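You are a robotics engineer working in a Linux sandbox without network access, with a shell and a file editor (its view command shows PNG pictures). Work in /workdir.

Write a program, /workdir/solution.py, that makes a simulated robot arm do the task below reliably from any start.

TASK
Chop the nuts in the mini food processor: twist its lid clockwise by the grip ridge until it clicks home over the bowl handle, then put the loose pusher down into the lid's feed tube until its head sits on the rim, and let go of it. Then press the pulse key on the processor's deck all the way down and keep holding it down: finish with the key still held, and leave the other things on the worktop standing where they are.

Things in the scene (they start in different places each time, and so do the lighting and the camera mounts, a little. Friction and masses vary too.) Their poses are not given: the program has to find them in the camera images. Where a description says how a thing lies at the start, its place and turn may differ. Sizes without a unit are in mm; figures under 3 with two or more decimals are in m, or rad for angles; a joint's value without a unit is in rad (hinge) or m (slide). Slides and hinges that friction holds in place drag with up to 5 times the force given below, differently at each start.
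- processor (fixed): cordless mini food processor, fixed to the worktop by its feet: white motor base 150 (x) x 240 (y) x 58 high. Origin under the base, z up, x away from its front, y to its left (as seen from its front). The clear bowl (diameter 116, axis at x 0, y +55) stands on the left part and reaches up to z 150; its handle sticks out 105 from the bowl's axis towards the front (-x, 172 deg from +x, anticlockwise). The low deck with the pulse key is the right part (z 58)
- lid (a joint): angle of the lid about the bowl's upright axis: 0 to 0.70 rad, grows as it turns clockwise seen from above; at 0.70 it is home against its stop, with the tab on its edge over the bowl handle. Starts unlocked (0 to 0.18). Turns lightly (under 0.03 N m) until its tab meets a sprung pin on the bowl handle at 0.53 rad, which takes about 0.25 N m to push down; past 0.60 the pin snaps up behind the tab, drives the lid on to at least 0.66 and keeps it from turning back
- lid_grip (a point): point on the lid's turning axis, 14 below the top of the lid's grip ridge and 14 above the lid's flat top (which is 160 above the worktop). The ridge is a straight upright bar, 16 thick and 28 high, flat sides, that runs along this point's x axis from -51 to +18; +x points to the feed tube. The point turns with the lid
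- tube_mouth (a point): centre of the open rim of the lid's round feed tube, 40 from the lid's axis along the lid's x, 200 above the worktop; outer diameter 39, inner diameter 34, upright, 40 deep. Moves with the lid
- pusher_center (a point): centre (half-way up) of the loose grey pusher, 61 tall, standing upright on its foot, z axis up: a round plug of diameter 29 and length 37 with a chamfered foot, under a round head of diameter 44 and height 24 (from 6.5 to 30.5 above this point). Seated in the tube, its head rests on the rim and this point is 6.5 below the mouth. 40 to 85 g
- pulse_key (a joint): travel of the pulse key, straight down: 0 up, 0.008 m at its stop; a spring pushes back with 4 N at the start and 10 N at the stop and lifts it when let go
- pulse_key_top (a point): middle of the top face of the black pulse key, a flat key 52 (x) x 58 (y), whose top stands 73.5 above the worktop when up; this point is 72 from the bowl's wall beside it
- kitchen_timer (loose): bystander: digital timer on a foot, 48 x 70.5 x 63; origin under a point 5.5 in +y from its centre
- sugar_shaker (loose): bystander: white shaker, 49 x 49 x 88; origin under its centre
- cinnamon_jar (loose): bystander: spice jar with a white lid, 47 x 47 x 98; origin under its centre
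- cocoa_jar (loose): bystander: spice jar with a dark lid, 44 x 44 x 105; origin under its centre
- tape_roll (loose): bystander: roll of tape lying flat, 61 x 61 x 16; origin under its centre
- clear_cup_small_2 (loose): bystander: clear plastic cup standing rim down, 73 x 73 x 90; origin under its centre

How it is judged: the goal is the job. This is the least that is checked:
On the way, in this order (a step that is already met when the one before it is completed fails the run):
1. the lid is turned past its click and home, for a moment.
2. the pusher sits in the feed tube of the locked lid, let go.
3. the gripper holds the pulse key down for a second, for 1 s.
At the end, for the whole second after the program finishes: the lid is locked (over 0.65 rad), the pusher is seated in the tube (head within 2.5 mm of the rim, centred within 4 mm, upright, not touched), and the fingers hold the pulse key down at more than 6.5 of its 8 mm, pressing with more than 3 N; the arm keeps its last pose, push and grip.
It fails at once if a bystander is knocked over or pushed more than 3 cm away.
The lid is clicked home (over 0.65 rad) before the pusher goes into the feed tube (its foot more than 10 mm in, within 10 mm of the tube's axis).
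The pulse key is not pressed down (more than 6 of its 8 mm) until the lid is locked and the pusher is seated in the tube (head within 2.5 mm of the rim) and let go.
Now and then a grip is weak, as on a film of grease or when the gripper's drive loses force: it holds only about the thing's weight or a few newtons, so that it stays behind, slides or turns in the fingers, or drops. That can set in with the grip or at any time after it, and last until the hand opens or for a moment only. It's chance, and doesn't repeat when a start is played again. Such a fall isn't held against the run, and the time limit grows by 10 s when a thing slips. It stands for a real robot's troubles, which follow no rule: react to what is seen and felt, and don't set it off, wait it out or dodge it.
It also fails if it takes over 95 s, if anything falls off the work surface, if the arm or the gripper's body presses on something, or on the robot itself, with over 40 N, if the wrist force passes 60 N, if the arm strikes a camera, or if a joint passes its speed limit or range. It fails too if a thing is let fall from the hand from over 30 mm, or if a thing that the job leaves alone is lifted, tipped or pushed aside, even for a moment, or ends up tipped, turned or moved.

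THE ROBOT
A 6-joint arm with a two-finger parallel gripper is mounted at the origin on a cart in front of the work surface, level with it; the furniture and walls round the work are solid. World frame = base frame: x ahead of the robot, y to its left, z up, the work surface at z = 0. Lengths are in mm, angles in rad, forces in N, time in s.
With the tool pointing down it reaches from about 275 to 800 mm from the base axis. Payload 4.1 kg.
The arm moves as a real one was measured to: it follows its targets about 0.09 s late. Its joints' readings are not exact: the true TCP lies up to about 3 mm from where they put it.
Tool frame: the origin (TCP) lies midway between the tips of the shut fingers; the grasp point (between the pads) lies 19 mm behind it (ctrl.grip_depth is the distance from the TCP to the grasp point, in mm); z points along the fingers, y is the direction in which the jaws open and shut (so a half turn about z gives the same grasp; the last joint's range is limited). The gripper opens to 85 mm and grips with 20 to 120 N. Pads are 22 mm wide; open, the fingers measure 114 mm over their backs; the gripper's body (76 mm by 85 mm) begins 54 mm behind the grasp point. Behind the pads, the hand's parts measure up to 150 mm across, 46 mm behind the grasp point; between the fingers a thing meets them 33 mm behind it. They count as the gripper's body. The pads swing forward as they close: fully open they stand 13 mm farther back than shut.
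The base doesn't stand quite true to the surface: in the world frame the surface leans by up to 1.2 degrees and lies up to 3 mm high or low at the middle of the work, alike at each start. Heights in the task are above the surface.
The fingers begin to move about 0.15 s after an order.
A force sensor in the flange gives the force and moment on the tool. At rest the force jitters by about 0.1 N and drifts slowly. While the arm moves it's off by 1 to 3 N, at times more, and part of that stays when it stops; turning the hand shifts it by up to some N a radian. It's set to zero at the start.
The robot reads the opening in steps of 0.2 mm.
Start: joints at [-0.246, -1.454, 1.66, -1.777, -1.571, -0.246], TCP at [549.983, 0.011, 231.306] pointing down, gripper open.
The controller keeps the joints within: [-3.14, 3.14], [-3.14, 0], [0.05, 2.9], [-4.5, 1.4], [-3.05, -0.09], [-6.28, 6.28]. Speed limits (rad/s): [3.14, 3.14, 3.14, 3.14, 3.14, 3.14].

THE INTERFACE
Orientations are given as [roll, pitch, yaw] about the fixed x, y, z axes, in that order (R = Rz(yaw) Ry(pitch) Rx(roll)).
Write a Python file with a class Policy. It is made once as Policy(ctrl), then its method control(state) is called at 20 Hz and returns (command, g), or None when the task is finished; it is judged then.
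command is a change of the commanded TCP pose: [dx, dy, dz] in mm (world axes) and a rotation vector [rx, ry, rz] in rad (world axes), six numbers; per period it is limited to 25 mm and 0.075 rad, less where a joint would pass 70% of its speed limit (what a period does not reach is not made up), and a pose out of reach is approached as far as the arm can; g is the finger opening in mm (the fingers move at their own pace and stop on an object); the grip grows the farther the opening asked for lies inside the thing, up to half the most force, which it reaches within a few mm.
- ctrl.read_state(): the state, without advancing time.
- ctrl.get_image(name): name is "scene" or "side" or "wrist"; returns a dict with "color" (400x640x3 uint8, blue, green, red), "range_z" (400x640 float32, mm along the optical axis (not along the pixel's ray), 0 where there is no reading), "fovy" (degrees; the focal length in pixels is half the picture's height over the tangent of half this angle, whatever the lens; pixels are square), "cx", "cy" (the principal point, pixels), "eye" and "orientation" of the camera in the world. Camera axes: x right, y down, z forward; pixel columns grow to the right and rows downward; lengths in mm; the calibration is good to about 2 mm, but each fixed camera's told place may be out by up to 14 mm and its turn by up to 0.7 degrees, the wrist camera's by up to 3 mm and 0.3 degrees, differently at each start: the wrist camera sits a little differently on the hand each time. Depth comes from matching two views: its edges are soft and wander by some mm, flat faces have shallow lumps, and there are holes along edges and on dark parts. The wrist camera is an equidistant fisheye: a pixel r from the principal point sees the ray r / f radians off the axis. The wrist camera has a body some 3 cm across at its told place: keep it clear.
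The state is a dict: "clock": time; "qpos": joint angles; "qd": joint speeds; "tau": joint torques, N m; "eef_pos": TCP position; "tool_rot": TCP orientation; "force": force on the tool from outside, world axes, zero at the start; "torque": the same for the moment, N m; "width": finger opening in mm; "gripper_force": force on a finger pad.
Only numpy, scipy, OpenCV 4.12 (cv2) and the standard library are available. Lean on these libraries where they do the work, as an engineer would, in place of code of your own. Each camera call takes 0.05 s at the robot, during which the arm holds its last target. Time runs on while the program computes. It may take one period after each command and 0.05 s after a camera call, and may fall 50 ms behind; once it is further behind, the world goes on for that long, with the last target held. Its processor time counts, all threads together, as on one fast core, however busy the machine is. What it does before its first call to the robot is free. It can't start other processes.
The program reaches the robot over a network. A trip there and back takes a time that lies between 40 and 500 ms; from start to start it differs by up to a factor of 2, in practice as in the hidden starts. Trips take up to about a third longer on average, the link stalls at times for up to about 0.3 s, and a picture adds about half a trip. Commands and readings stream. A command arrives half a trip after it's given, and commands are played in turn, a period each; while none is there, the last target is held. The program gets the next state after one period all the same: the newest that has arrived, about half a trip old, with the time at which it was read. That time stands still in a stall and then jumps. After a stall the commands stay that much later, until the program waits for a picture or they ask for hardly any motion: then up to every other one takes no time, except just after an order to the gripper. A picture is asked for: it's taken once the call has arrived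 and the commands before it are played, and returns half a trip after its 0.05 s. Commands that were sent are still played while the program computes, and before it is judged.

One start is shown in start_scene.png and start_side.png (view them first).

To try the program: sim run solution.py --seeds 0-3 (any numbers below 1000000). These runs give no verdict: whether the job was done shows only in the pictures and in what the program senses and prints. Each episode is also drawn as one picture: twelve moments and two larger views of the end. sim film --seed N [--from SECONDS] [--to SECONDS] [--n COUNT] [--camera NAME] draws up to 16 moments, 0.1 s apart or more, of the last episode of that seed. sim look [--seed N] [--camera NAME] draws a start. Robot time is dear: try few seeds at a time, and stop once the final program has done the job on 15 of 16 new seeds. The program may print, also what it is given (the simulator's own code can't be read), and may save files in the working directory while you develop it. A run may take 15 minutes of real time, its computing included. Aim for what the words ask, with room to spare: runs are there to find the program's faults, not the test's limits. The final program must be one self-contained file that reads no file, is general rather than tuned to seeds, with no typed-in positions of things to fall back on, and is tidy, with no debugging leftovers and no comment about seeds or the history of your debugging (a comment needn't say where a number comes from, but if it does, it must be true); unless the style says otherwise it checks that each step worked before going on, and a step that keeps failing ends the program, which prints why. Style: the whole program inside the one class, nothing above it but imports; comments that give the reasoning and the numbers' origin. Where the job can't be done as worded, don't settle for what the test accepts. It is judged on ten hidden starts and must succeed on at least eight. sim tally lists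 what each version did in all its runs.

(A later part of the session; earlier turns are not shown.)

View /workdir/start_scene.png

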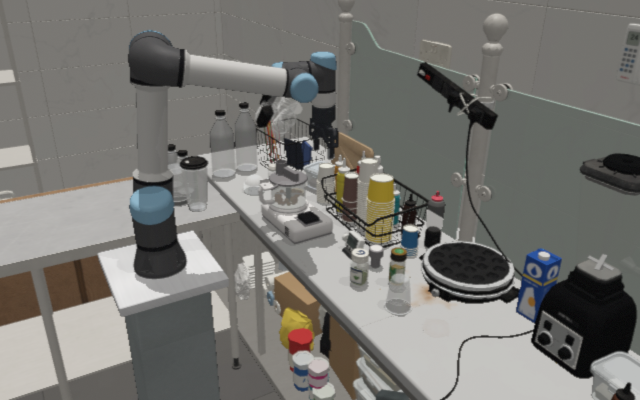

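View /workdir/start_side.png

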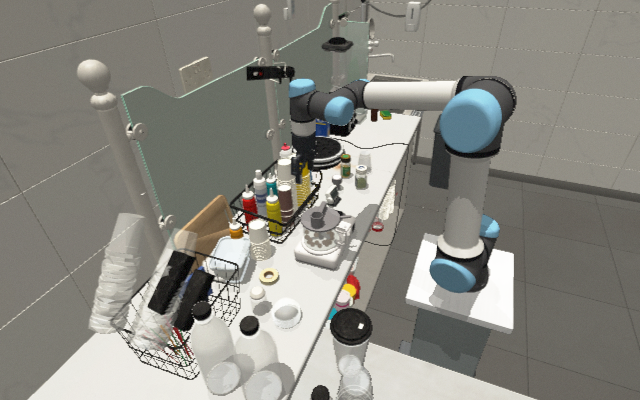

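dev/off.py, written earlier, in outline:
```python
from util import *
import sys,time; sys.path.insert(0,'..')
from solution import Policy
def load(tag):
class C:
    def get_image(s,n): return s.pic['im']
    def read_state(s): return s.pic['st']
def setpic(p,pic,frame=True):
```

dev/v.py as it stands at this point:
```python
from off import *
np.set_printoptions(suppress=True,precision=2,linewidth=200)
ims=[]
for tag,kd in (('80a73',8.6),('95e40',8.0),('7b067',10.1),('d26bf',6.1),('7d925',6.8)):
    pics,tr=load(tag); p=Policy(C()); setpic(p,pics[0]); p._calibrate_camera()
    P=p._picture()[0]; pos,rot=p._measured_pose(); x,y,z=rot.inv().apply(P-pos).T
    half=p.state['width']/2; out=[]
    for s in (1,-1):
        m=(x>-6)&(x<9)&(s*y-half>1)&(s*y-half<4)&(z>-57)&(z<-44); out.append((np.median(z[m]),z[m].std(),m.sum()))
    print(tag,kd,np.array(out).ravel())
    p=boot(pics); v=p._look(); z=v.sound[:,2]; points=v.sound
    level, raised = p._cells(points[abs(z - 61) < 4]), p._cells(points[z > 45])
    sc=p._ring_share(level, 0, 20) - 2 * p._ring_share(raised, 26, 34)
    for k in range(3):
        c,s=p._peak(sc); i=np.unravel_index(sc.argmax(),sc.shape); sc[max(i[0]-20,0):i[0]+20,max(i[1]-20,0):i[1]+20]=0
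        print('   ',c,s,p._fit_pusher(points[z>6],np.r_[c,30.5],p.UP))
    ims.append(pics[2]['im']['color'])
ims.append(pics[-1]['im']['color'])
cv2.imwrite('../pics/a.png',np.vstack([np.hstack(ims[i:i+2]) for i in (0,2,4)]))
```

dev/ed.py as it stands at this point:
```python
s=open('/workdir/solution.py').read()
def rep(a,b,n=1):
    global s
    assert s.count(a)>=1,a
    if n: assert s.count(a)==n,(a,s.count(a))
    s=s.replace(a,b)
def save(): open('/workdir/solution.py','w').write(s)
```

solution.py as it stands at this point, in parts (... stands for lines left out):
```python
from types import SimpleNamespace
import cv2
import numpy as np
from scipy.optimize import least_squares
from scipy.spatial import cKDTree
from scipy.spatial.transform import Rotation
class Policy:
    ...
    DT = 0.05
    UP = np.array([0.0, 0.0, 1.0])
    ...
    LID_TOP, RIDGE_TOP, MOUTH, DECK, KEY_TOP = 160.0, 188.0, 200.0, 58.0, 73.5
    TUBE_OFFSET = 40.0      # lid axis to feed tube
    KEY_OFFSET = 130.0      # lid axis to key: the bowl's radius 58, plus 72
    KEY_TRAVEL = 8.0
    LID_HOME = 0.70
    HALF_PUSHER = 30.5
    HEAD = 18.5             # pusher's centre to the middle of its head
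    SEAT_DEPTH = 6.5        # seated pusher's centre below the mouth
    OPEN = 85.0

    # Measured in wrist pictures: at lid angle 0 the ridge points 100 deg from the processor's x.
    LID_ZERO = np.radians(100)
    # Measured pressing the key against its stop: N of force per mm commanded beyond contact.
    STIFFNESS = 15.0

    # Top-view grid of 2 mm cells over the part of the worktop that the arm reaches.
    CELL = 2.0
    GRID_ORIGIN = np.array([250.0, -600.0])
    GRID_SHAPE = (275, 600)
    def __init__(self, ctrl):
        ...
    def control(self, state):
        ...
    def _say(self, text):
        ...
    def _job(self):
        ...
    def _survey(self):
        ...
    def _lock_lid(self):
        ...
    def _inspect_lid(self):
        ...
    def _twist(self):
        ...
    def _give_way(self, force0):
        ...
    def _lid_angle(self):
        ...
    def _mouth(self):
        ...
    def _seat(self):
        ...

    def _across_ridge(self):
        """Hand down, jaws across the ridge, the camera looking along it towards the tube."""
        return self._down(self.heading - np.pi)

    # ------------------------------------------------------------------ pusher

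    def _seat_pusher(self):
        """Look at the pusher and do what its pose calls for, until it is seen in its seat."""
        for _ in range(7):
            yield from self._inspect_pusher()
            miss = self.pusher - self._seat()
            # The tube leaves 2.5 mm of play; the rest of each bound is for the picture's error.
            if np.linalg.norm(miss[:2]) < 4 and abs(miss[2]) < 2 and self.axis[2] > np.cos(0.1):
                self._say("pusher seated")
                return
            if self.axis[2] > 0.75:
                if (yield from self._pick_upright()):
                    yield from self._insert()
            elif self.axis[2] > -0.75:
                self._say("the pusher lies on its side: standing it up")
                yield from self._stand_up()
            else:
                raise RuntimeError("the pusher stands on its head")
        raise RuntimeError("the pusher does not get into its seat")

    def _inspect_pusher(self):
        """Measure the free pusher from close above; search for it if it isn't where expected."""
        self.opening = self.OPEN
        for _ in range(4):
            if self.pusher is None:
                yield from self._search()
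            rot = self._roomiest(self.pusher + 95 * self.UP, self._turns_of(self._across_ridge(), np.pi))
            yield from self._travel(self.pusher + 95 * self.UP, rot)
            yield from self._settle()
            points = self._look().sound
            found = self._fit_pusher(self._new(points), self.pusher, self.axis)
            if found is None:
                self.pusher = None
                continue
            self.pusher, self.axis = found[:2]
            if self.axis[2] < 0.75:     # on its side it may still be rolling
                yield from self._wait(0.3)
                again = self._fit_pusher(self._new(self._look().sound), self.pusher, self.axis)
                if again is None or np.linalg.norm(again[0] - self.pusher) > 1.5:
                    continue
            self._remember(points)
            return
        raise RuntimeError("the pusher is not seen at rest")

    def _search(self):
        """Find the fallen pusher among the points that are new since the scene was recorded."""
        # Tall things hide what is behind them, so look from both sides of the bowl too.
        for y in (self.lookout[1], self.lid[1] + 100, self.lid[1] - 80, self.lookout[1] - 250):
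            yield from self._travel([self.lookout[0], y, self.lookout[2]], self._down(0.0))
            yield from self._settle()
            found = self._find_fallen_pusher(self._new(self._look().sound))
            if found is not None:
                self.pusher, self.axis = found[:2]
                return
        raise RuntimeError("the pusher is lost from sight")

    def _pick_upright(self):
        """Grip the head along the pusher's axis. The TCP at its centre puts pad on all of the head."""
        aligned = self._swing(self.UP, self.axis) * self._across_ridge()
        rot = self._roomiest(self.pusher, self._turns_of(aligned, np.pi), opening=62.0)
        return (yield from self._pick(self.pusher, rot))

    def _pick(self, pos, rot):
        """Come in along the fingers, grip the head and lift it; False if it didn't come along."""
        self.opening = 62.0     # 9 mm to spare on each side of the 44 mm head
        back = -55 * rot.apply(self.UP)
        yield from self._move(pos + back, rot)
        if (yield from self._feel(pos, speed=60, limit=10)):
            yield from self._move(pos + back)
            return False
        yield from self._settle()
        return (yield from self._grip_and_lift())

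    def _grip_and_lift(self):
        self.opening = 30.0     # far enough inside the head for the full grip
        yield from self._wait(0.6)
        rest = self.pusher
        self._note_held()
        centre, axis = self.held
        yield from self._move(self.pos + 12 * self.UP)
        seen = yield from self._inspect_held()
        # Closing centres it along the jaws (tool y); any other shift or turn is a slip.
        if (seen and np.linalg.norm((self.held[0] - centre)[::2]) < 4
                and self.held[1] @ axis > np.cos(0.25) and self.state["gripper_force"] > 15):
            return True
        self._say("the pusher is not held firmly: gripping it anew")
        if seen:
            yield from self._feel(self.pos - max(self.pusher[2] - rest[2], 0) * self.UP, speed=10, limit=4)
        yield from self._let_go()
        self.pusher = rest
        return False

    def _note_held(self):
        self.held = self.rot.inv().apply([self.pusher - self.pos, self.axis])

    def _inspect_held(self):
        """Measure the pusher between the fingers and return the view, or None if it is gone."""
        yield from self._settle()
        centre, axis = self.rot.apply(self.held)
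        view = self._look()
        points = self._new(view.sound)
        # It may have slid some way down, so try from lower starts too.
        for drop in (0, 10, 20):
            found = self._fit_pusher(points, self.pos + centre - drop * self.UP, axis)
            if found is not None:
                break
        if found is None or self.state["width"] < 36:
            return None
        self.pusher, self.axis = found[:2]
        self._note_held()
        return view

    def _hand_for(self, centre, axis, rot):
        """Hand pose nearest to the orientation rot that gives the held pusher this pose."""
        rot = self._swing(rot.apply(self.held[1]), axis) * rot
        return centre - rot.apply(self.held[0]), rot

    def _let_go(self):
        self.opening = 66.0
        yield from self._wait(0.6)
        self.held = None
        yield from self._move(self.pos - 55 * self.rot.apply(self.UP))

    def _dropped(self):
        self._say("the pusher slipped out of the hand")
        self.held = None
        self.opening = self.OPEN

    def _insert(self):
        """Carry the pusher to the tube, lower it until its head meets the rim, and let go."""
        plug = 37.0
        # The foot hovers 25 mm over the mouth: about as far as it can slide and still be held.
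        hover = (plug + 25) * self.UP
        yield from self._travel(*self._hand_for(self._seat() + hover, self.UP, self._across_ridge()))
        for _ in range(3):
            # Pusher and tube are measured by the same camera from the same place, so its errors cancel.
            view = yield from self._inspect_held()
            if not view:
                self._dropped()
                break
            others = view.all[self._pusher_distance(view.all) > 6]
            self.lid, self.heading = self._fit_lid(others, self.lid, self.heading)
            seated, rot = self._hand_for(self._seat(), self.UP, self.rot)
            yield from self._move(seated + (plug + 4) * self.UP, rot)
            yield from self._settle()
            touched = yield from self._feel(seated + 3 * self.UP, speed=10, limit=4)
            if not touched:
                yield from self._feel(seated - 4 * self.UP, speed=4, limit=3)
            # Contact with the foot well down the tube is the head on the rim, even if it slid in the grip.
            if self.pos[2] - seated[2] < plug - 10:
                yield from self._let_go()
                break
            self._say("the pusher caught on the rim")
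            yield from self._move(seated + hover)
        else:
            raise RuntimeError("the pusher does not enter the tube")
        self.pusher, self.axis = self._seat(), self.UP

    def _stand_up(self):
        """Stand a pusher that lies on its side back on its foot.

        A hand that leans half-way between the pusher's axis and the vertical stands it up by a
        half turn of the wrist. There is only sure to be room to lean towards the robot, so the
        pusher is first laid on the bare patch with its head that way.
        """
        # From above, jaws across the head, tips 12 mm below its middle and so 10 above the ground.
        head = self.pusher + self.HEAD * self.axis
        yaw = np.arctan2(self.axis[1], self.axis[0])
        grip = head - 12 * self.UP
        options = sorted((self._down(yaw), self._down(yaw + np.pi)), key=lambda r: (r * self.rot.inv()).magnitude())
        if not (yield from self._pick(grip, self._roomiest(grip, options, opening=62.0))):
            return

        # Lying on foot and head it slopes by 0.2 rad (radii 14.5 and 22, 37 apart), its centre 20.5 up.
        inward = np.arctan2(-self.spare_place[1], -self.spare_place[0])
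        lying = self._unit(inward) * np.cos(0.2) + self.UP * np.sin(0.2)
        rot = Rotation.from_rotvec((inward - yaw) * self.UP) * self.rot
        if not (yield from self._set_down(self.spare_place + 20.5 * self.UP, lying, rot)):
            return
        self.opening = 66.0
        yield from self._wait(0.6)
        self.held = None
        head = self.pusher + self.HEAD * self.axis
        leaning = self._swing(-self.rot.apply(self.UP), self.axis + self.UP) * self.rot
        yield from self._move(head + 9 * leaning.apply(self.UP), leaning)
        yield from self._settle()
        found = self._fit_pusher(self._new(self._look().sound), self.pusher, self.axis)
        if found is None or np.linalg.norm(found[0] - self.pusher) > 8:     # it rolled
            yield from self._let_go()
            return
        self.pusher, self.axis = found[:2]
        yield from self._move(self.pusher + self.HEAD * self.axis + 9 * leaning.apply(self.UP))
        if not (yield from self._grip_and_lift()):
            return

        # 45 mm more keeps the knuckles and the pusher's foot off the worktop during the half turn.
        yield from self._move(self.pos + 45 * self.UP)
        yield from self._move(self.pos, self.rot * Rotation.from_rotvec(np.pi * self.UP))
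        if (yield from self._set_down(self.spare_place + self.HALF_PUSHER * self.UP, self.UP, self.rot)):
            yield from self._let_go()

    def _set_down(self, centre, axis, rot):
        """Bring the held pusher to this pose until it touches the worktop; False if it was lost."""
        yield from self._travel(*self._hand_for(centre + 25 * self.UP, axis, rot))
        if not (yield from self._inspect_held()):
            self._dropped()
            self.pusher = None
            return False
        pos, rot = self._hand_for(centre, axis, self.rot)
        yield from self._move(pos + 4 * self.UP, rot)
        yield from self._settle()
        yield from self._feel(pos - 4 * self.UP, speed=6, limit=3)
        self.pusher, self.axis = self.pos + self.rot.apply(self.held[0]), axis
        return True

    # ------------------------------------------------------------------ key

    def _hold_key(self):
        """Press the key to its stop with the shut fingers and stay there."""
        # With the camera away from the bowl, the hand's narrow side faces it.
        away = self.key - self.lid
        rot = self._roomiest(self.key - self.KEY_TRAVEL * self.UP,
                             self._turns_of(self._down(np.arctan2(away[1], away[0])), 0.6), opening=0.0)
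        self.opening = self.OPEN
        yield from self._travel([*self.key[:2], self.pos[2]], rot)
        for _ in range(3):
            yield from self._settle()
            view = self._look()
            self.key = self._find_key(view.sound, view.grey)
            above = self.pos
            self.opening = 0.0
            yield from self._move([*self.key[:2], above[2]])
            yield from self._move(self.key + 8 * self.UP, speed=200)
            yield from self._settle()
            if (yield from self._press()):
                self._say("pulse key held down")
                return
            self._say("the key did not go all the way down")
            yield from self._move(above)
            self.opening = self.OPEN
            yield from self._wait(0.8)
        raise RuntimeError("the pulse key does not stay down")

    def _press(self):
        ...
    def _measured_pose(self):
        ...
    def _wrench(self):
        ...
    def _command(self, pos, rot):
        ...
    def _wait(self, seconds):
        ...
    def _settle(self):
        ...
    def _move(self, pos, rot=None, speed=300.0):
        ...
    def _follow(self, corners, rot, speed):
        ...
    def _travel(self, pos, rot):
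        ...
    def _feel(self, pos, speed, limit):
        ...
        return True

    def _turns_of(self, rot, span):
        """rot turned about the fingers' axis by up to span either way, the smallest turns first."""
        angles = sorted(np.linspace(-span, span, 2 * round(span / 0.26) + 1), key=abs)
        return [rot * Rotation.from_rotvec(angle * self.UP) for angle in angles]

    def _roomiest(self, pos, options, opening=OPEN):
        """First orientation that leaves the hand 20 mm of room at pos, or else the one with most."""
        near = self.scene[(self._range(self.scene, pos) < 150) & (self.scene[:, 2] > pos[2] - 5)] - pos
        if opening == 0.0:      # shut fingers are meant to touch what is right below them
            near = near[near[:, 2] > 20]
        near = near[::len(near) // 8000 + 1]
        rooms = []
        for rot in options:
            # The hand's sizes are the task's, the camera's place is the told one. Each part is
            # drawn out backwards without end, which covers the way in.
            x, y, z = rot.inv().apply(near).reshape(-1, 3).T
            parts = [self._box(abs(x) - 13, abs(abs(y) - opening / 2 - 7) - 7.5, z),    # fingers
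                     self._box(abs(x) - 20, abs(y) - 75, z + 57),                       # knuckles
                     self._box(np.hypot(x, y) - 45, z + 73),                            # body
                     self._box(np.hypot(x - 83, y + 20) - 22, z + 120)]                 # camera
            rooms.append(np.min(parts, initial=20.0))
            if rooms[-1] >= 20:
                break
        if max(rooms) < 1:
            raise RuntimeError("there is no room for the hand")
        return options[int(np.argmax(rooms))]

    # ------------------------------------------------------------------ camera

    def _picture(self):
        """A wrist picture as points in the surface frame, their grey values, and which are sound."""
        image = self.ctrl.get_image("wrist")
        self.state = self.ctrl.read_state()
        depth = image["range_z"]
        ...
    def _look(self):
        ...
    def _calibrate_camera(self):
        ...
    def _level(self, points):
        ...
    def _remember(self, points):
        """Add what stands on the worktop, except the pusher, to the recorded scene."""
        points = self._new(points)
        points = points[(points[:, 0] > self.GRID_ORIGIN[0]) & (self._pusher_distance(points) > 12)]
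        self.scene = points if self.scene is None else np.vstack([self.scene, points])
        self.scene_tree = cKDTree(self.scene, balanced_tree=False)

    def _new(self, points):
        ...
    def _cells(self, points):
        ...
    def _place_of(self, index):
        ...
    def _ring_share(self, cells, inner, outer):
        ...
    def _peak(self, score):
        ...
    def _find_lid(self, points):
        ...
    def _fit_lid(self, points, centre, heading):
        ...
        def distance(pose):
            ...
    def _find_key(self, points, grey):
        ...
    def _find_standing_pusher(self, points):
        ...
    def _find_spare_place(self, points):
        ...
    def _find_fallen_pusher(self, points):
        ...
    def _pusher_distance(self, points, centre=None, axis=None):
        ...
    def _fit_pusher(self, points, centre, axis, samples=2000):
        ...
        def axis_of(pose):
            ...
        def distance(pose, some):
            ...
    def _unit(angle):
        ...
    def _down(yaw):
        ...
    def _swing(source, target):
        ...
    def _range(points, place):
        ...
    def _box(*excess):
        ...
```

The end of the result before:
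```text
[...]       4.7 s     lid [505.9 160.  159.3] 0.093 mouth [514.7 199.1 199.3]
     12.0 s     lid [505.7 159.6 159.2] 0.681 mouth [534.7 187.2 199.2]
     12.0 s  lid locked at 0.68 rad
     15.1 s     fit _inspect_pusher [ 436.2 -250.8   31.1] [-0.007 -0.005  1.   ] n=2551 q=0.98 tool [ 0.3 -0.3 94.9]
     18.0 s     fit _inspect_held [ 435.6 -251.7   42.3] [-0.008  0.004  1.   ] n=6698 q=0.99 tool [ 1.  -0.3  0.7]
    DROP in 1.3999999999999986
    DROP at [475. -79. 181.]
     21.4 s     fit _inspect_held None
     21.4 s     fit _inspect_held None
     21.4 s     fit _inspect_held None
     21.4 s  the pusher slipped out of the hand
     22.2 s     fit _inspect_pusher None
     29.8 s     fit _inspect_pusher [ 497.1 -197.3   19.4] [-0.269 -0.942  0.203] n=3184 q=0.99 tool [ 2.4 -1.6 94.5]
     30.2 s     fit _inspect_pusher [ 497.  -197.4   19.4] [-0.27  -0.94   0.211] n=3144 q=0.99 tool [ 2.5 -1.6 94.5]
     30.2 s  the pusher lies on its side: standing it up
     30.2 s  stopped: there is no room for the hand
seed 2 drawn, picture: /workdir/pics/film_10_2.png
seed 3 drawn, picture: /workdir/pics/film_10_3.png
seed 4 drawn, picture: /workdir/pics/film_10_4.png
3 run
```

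```bash
cd /workdir/dev; cat > v.py <<'E'
from off import *
np.set_printoptions(suppress=True,precision=1,linewidth=200)
ims=[]
for tag,c,a in (('7b067',[408.2,-93.1,19.1],[0.112,0.972,0.209]),('d26bf',[497.1,-197.3,19.4],[-0.269,-0.942,0.203])):
    pics,tr=load(tag); p=boot(pics)
    setpic(p,pics[-2]); p.pusher=np.array(c); p.axis=np.array(a); p._remember(p._look().sound)
    grip=p.pusher+18.5*p.axis-[0,0,12]; rot=p._down(np.arctan2(a[1],a[0])); opening=62
    near = p.scene[(p._range(p.scene, grip) < 150)]-grip
    x,y,z=rot.inv().apply(near).T
    parts = [p._box(abs(x) - 13, abs(abs(y) - opening / 2 - 7) - 7.5, z),p._box(abs(x) - 20, abs(y) - 75, z + 57),p._box(np.hypot(x, y) - 45, z + 73),p._box(np.hypot(x - 83, y + 20) - 22, z + 120)]
    for d in parts: print(d.min(),(d<2).sum(),near[d.argmin()]+grip)
    ims.append(pics[-2]['im']['color'])
cv2.imwrite('../pics/a.png',np.hstack(ims))
E
python3 v.py; cd ..; sim film --seed 2 --from 32 --to 55 --n 16 --camera side
```

View /workdir/pics/a.png

```text
[ 0.7 -1.7  1.5]
[442.6 144.7 159.7] 0.01212918715319855 [451.3  15.3  73.2] [ 395.6 -203.7   30.5] [ 489. -125.    0.] 45225
2.9468506771683622 0 [455.2 -95.9 121.1]
-4.47880395230662 2 [455.2 -95.9 121.1]
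4.282737677959204 0 [454.4 -97.1 122.1]
54.42245394693681 0 [427.3  21.6  77.1]
[ 0.5 -1.7 -2.1]
[503.3 160.2 159.9] 0.09906252315387665 [467.   36.2  73.4] [ 436.2 -250.4   30.9] [ 451. -109.    0.] 45280
-6.369756842942628 652 [ 530.5 -222.8   22.2]
3.199579915909858 0 [ 550.7 -242.7   65. ]
22.08285142196008 0 [ 539.2 -203.5   62.3]
89.79636147739761 0 [ 551.5 -252.7   61.6]
picture: /workdir/pics/part_0_2.png
```

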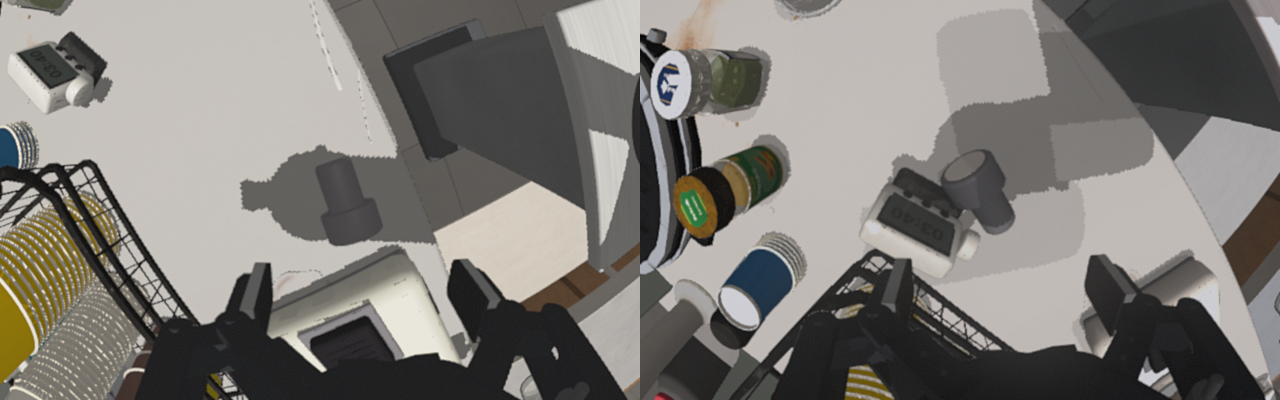

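```bash
cd /workdir/dev; python3 - <<'E'
import ed
from ed import rep, save
s=ed.s
a=s.index("    def _seat_pusher(self):"); b=s.index("    # ------------------------------------------------------------------ key")
new='''    def _seat_pusher(self):
        """Look at the pusher and do what its pose calls for, until it is seen in its seat."""
        for _ in range(8):      # a fall takes four rounds to make good
            yield from self._inspect_pusher()
            miss = self.pusher - self._seat()
            # The tube leaves 2.5 mm of play; the rest of each bound is for the picture's error.
            if np.linalg.norm(miss[:2]) < 4 and abs(miss[2]) < 2 and self.axis[2] > np.cos(0.1):
                self._say("pusher seated")
                return
            if self.axis[2] > 0.75:
                yield from self._insert()
            elif self.axis[2] < -0.75:
                raise RuntimeError("the pusher stands on its head")
            elif self._range(self.pusher, self.spare_place) < 30 and self.axis @ self._inward() > 0.9:
                yield from self._stand_up()
            else:
                yield from self._lay_ready()
        raise RuntimeError("the pusher does not get into its seat")

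    def _inspect_pusher(self):
        """Measure the free pusher from close above; search for it if it isn't where expected."""
        self.opening = self.OPEN
        for _ in range(5):
            if self.pusher is None:
                yield from self._search()
            above = self.pusher + 95 * self.UP
            level = self._swing(-self.rot.apply(self.UP), self.UP) * self.rot
            pos, rot, _ = self._roomiest([(above, rot, self.OPEN) for rot in self._turns_of(level, np.pi)])
            yield from self._travel(pos, rot)
            yield from self._settle()
            points = self._look().sound
            found = self._fit_pusher(self._new(points), self.pusher, self.axis)
            if found is None:
                self.pusher = None
                continue
            self.pusher, self.axis = found[:2]
            if self.axis[2] < 0.75:     # on its side it may still be rolling
                yield from self._wait(0.3)
                again = self._fit_pusher(self._new(self._look().sound), self.pusher, self.axis)
                if again is None or np.linalg.norm(again[0] - self.pusher) > 1.5:
                    continue
            self._remember(points)
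            return
        raise RuntimeError("the pusher is not seen at rest")

    def _search(self):
        """Find the fallen pusher among the points that are new since the scene was recorded."""
        # Tall things hide what is behind them, so look from both sides of the bowl.
        for y in (self.lid[1] - 100, self.lid[1] + 100, self.lid[1] - 250, self.lid[1] - 450):
            yield from self._travel([self.lookout[0], y, self.lookout[2]], self._down(0.0))
            yield from self._settle()
            found = self._find_fallen_pusher(self._new(self._look().sound))
            if found is not None:
                self.pusher, self.axis = found[:2]
                return
        raise RuntimeError("the pusher is lost from sight")

    def _insert(self):
        """Carry the upright pusher to the tube, lower it until its head meets the rim, and let go."""
        # The TCP at the pusher's centre puts pad on the whole height of the head.
        aligned = self._swing(self.UP, self.axis) * self._across_ridge()
        if not (yield from self._pick([(self.pusher, rot, self.AROUND_HEAD) for rot in self._turns_of(aligned, np.pi)])):
            return
        # The foot hovers 25 mm over the mouth: about as far as it can slide and still be held.
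        hover = (self.PLUG + 25) * self.UP
        yield from self._travel(*self._hand_for(self._seat() + hover, self.UP, self._across_ridge()))
        for _ in range(3):
            # Pusher and tube are measured in the same picture, so the camera's errors cancel.
            view = yield from self._inspect_held()
            if not view:
                yield from self._give_up_grip(self._seat())
                return
            others = view.all[self._pusher_distance(view.all) > 6]
            self.lid, self.heading = self._fit_lid(others, self.lid, self.heading)
            seated, rot = self._hand_for(self._seat(), self.UP, self.rot)
            yield from self._move(seated + (self.PLUG + 4) * self.UP, rot)
            yield from self._settle()
            if not (yield from self._feel(seated + 3 * self.UP, speed=10, limit=4)):
                yield from self._feel(seated - 4 * self.UP, speed=4, limit=3)
            # Contact with the foot well down the tube is the head on the rim, even if it slid in the grip.
            if self.pos[2] - seated[2] < self.PLUG - 10:
                yield from self._let_go()
                self.pusher, self.axis = self._seat(), self.UP
                return
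            self._say("the pusher caught on the rim")
            yield from self._move(seated + hover)
        raise RuntimeError("the pusher does not enter the tube")

    def _lay_ready(self):
        """Lay the fallen pusher on the bare patch, head towards the robot, for _stand_up."""
        self._say("the pusher lies on its side: moving it into the open")
        yaw = np.arctan2(self.axis[1], self.axis[0])
        # Across the head, the TCP 12 mm below its middle and so 10 above the ground. If it has
        # rolled up against something, there may only be room to take it end to end.
        across = self.pusher + self.HEAD * self.axis - 12 * self.UP
        options = [(across, self._down(yaw + half), self.AROUND_HEAD) for half in (0, np.pi)]
        for quarter in (np.pi / 2, -np.pi / 2):
            rot = self._swing(self._unit(yaw), self.axis) * self._down(yaw + quarter)
            options.append((self.pusher + 11 * rot.apply(self.UP), rot, 76.0))
        options.sort(key=lambda option: (option[2], (option[1] * self.rot.inv()).magnitude()))
        if not (yield from self._pick(options)):
            return
        # On foot and head it slopes by 0.2 rad (radii 14.5 and 22, 37 apart); its centre was measured 19 up.
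        lying = self._inward() * np.cos(0.2) + self.UP * np.sin(0.2)
        turn = np.arctan2(lying[1], lying[0]) - yaw
        yield from self._set_down(19.0, lying, Rotation.from_rotvec(turn * self.UP) * self.rot)

    def _stand_up(self):
        """Stand the lying pusher on its foot.

        A hand that leans half-way between the pusher's axis and the vertical does that with a half
        turn of the wrist. It leans towards the robot, where nothing stands in the arm's way.
        """
        self._say("standing the pusher up")
        yaw = np.arctan2(self.axis[1], self.axis[0])
        lean = self._swing(self.UP, self.axis + self.UP)
        # The TCP 9 mm beyond the head's middle keeps the pads' corners about 10 above the worktop.
        grip = self.pusher + self.HEAD * self.axis - 9 * lean.apply(self.UP)
        options = [(grip, lean * self._down(yaw + half), self.AROUND_HEAD) for half in (0, np.pi)]
        options.sort(key=lambda option: (option[1] * self.rot.inv()).magnitude())
        if not (yield from self._pick(options)):
            return
        # 45 mm more keeps the knuckles and the pusher's foot off the worktop during the half turn.
        yield from self._move(self.pos + 45 * self.UP)
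        yield from self._move(self.pos, self.rot * Rotation.from_rotvec(np.pi * self.UP))
        yield from self._set_down(self.HALF_PUSHER, self.UP, self.rot)

    def _inward(self):
        return -self.spare_place / np.linalg.norm(self.spare_place)

    def _pick(self, options):
        """Grip the pusher by the roomiest of the options and lift it; False if it didn't come along."""
        pos, rot, self.opening = self._roomiest(options)
        back = -55 * rot.apply(self.UP)
        yield from self._move(pos + back, rot)
        if (yield from self._feel(pos, speed=60, limit=10)):
            self._say("the fingers met something on the way to the pusher")
            yield from self._move(pos + back)
            return False
        yield from self._settle()
        rest, clear = (self.pusher, self.axis), self.opening
        self.opening = 30.0     # far enough inside the head for the full grip
        yield from self._wait(0.6)
        self._note_held()
        centre, axis = self.held
        yield from self._move(self.pos + 12 * self.UP)
        view = yield from self._inspect_held()
        # Closing centres it along the jaws (tool y); any other shift or turn is a slip. A sound
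        # grip reads 60 N.
        if (view and np.linalg.norm((self.held[0] - centre)[::2]) < 4
                and self.held[1] @ axis > np.cos(0.25) and self.state["gripper_force"] > 30):
            return True
        self._say("the pusher is not held firmly: gripping it anew")
        if view:
            lifted = max(self.pusher[2] - rest[0][2], 0)
            yield from self._feel(self.pos - lifted * self.UP, speed=10, limit=4)
        yield from self._let_go(clear)
        self.pusher, self.axis = rest
        return False

    def _note_held(self):
        self.held = self.rot.inv().apply([self.pusher - self.pos, self.axis])

    def _jaws_empty(self):
        return self.state["width"] < 36     # between the 30 asked for and the head's 44

    def _inspect_held(self):
        """Measure the pusher in the fingers and return the view; None if it is gone or badly turned."""
        yield from self._settle()
        view = self._look()
        if self._jaws_empty():
            return None
        points = self._new(view.sound)
        centre, axis = self.rot.apply(self.held)
        for slide in (0, 10, 20):       # it may have slid some way down
            found = self._fit_pusher(points, self.pos + centre - slide * self.UP, axis)
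            if found is not None and found[1] @ axis > np.cos(0.5):
                self.pusher, self.axis = found[:2]
                self._note_held()
                return view
        return None

    def _hand_for(self, centre, axis, rot):
        """Hand pose nearest to the orientation rot that gives the held pusher this pose."""
        rot = self._swing(rot.apply(self.held[1]), axis) * rot
        return centre - rot.apply(self.held[0]), rot

    def _set_down(self, height, axis, rot):
        """Put the held pusher on the bare patch, its centre this high, and let go."""
        centre = self.spare_place + height * self.UP
        yield from self._travel(*self._hand_for(centre + 25 * self.UP, axis, rot))
        if not (yield from self._inspect_held()):
            yield from self._give_up_grip(None)
            return
        pos, rot = self._hand_for(centre, axis, self.rot)
        yield from self._move(pos + 4 * self.UP, rot)
        yield from self._settle()
        yield from self._feel(pos - 4 * self.UP, speed=6, limit=3)
        yield from self._let_go()
        self.pusher, self.axis = centre, axis

    def _give_up_grip(self, likely_place):
        """Empty the hand after a slip. A pusher still in it is lowered by feel, not let fall."""
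        if self._jaws_empty():
            self._say("the pusher slipped out of the hand")
            self.held = None
            self.pusher, self.axis = likely_place, self.UP
            return
        self._say("the pusher has turned in the fingers: putting it down")
        yield from self._travel(self.spare_place + 70 * self.UP, self.rot)
        yield from self._settle()
        yield from self._feel(self.spare_place + 12 * self.UP, speed=12, limit=4)
        yield from self._let_go()
        self.pusher = None

    def _let_go(self, opening=None):
        """Open, by 11 mm a side unless told otherwise, and back out along the fingers."""
        self.opening = opening or min(self.state["width"] + 22, self.OPEN)
        yield from self._wait(0.6)
        self.held = None
        yield from self._move(self.pos - 55 * self.rot.apply(self.UP))

'''
ed.s=s[:a]+new+s[b:]
rep('''    OPEN = 85.0
''','''    PLUG = 37.0
    OPEN = 85.0
    AROUND_HEAD = 62.0      # opening with 9 mm to spare on each side of the 44 mm head
''')
rep('''        rot = self._roomiest(self.key - self.KEY_TRAVEL * self.UP,
                             self._turns_of(self._down(np.arctan2(away[1], away[0])), 0.6), opening=0.0)
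''','''        turns = self._turns_of(self._down(np.arctan2(away[1], away[0])), 0.5)
        rot = self._roomiest([(self.key - self.KEY_TRAVEL * self.UP, rot, 0.0) for rot in turns])[1]
''')
s=ed.s
a=s.index("    def _roomiest("); b=s.index("    # ------------------------------------------------------------------ camera")
ed.s=s[:a]+'''    def _roomiest(self, options):
        """Of (place, orientation, opening)s, the first with 15 mm of room, or else the one with most."""
        rooms = []
        for pos, rot, opening in options:
            # What is lower than the TCP is the ground; shut fingers are meant to touch what they meet.
            lowest = pos[2] + (20 if opening == 0 else -3)
            near = self.scene[(self._range(self.scene, pos) < 220) & (self.scene[:, 2] > lowest)]
            x, y, z = ((near[::2] - pos) @ rot.as_matrix()).T
            # The hand's sizes are the task's, rounded up; the camera's place is the told one. Each
            # part is drawn out backwards without end, which covers the way in.
            parts = [self._box(abs(x) - 13, abs(abs(y) - opening / 2 - 7) - 7.5, z),    # fingers
                     self._box(abs(x) - 20, abs(y) - 75, z + 57),                       # knuckles
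                     self._box(np.hypot(x, y) - 45, z + 73),                            # body
                     self._box(np.hypot(x - 83, y + 20) - 22, z + 120)]                 # camera
            rooms.append(np.min(parts, initial=15.0))
            if rooms[-1] >= 15:
                break
        if max(rooms) < 1:
            raise RuntimeError("there is no room for the hand")
        return options[int(np.argmax(rooms))]

'''+s[b:]
rep('''        points = self._new(points)
        points = points[(points[:, 0] > self.GRID_ORIGIN[0]) & (self._pusher_distance(points) > 12)]
''','''        points = points[(points[:, 0] > self.GRID_ORIGIN[0]) & (points[:, 2] > 6)]
        # A few smeared points pass as sound; unlike a surface's, they have hardly any neighbours.
        sixth = cKDTree(points, balanced_tree=False).query(points, k=[6], distance_upper_bound=6.0)[0][:, 0]
        points = self._new(points[np.isfinite(sixth) & (self._pusher_distance(points) > 12)])
''')
save()
E
python3 - <<'E'
from off import *
for tag,c,a in (('7b067',[408.2,-93.1,19.1],[0.112,0.972,0.209]),('d26bf',[497.1,-197.3,19.4],[-0.269,-0.942,0.203])):
    pics,tr=load(tag); p=boot(pics)
    setpic(p,pics[-2]); p.pusher=np.array(c); p.axis=np.array(a); p._remember(p._look().sound)
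    try: next(p._lay_ready()); print(p.opening)
    except RuntimeError as e: print(e)
E
cat > drop.txt <<'E'
    drop_at = None; dropped = 0
    def _travel(s, pos, rot):
        if s.drop_at is None and s.held is not None: s.drop_at = s.state['clock'] + 0.15 + 0.25 * (int(s.tag, 16) % 9); print('DROP in', s.drop_at - s.state['clock'])
        yield from _Base._travel(s, pos, rot)
    def _command(s, pos, rot):
        c, g = _Base._command(s, pos, rot)
        if s.drop_at is not None and s.state['clock'] > s.drop_at and s.dropped < 8:
            if not s.dropped: print('DROP at', pos.round(0))
            s.dropped += 1; g = 47.0
        return c, g
E
```

View /workdir/pics/part_0_2.png

```text
[ 0.68771412 -1.71107479  1.5001021 ]
[442.61361077 144.74056696 159.69116486] 0.01212918715319855 [451.29875519  15.25726141  73.16947527] [ 395.56398164 -203.65758211   30.54166579] [ 489. -125.    0.] 44634
 28.6 s  the pusher lies on its side: moving it into the open
62.0
[ 0.45916171 -1.67903906 -2.12628235]
[503.2701734  160.24010381 159.85361625] 0.09906252315387665 [467.00548697  36.1659808   73.43534119] [ 436.18888935 -250.37362866   30.91836845] [ 451. -109.    0.] 44724
 29.8 s  the pusher lies on its side: moving it into the open
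76.0
```

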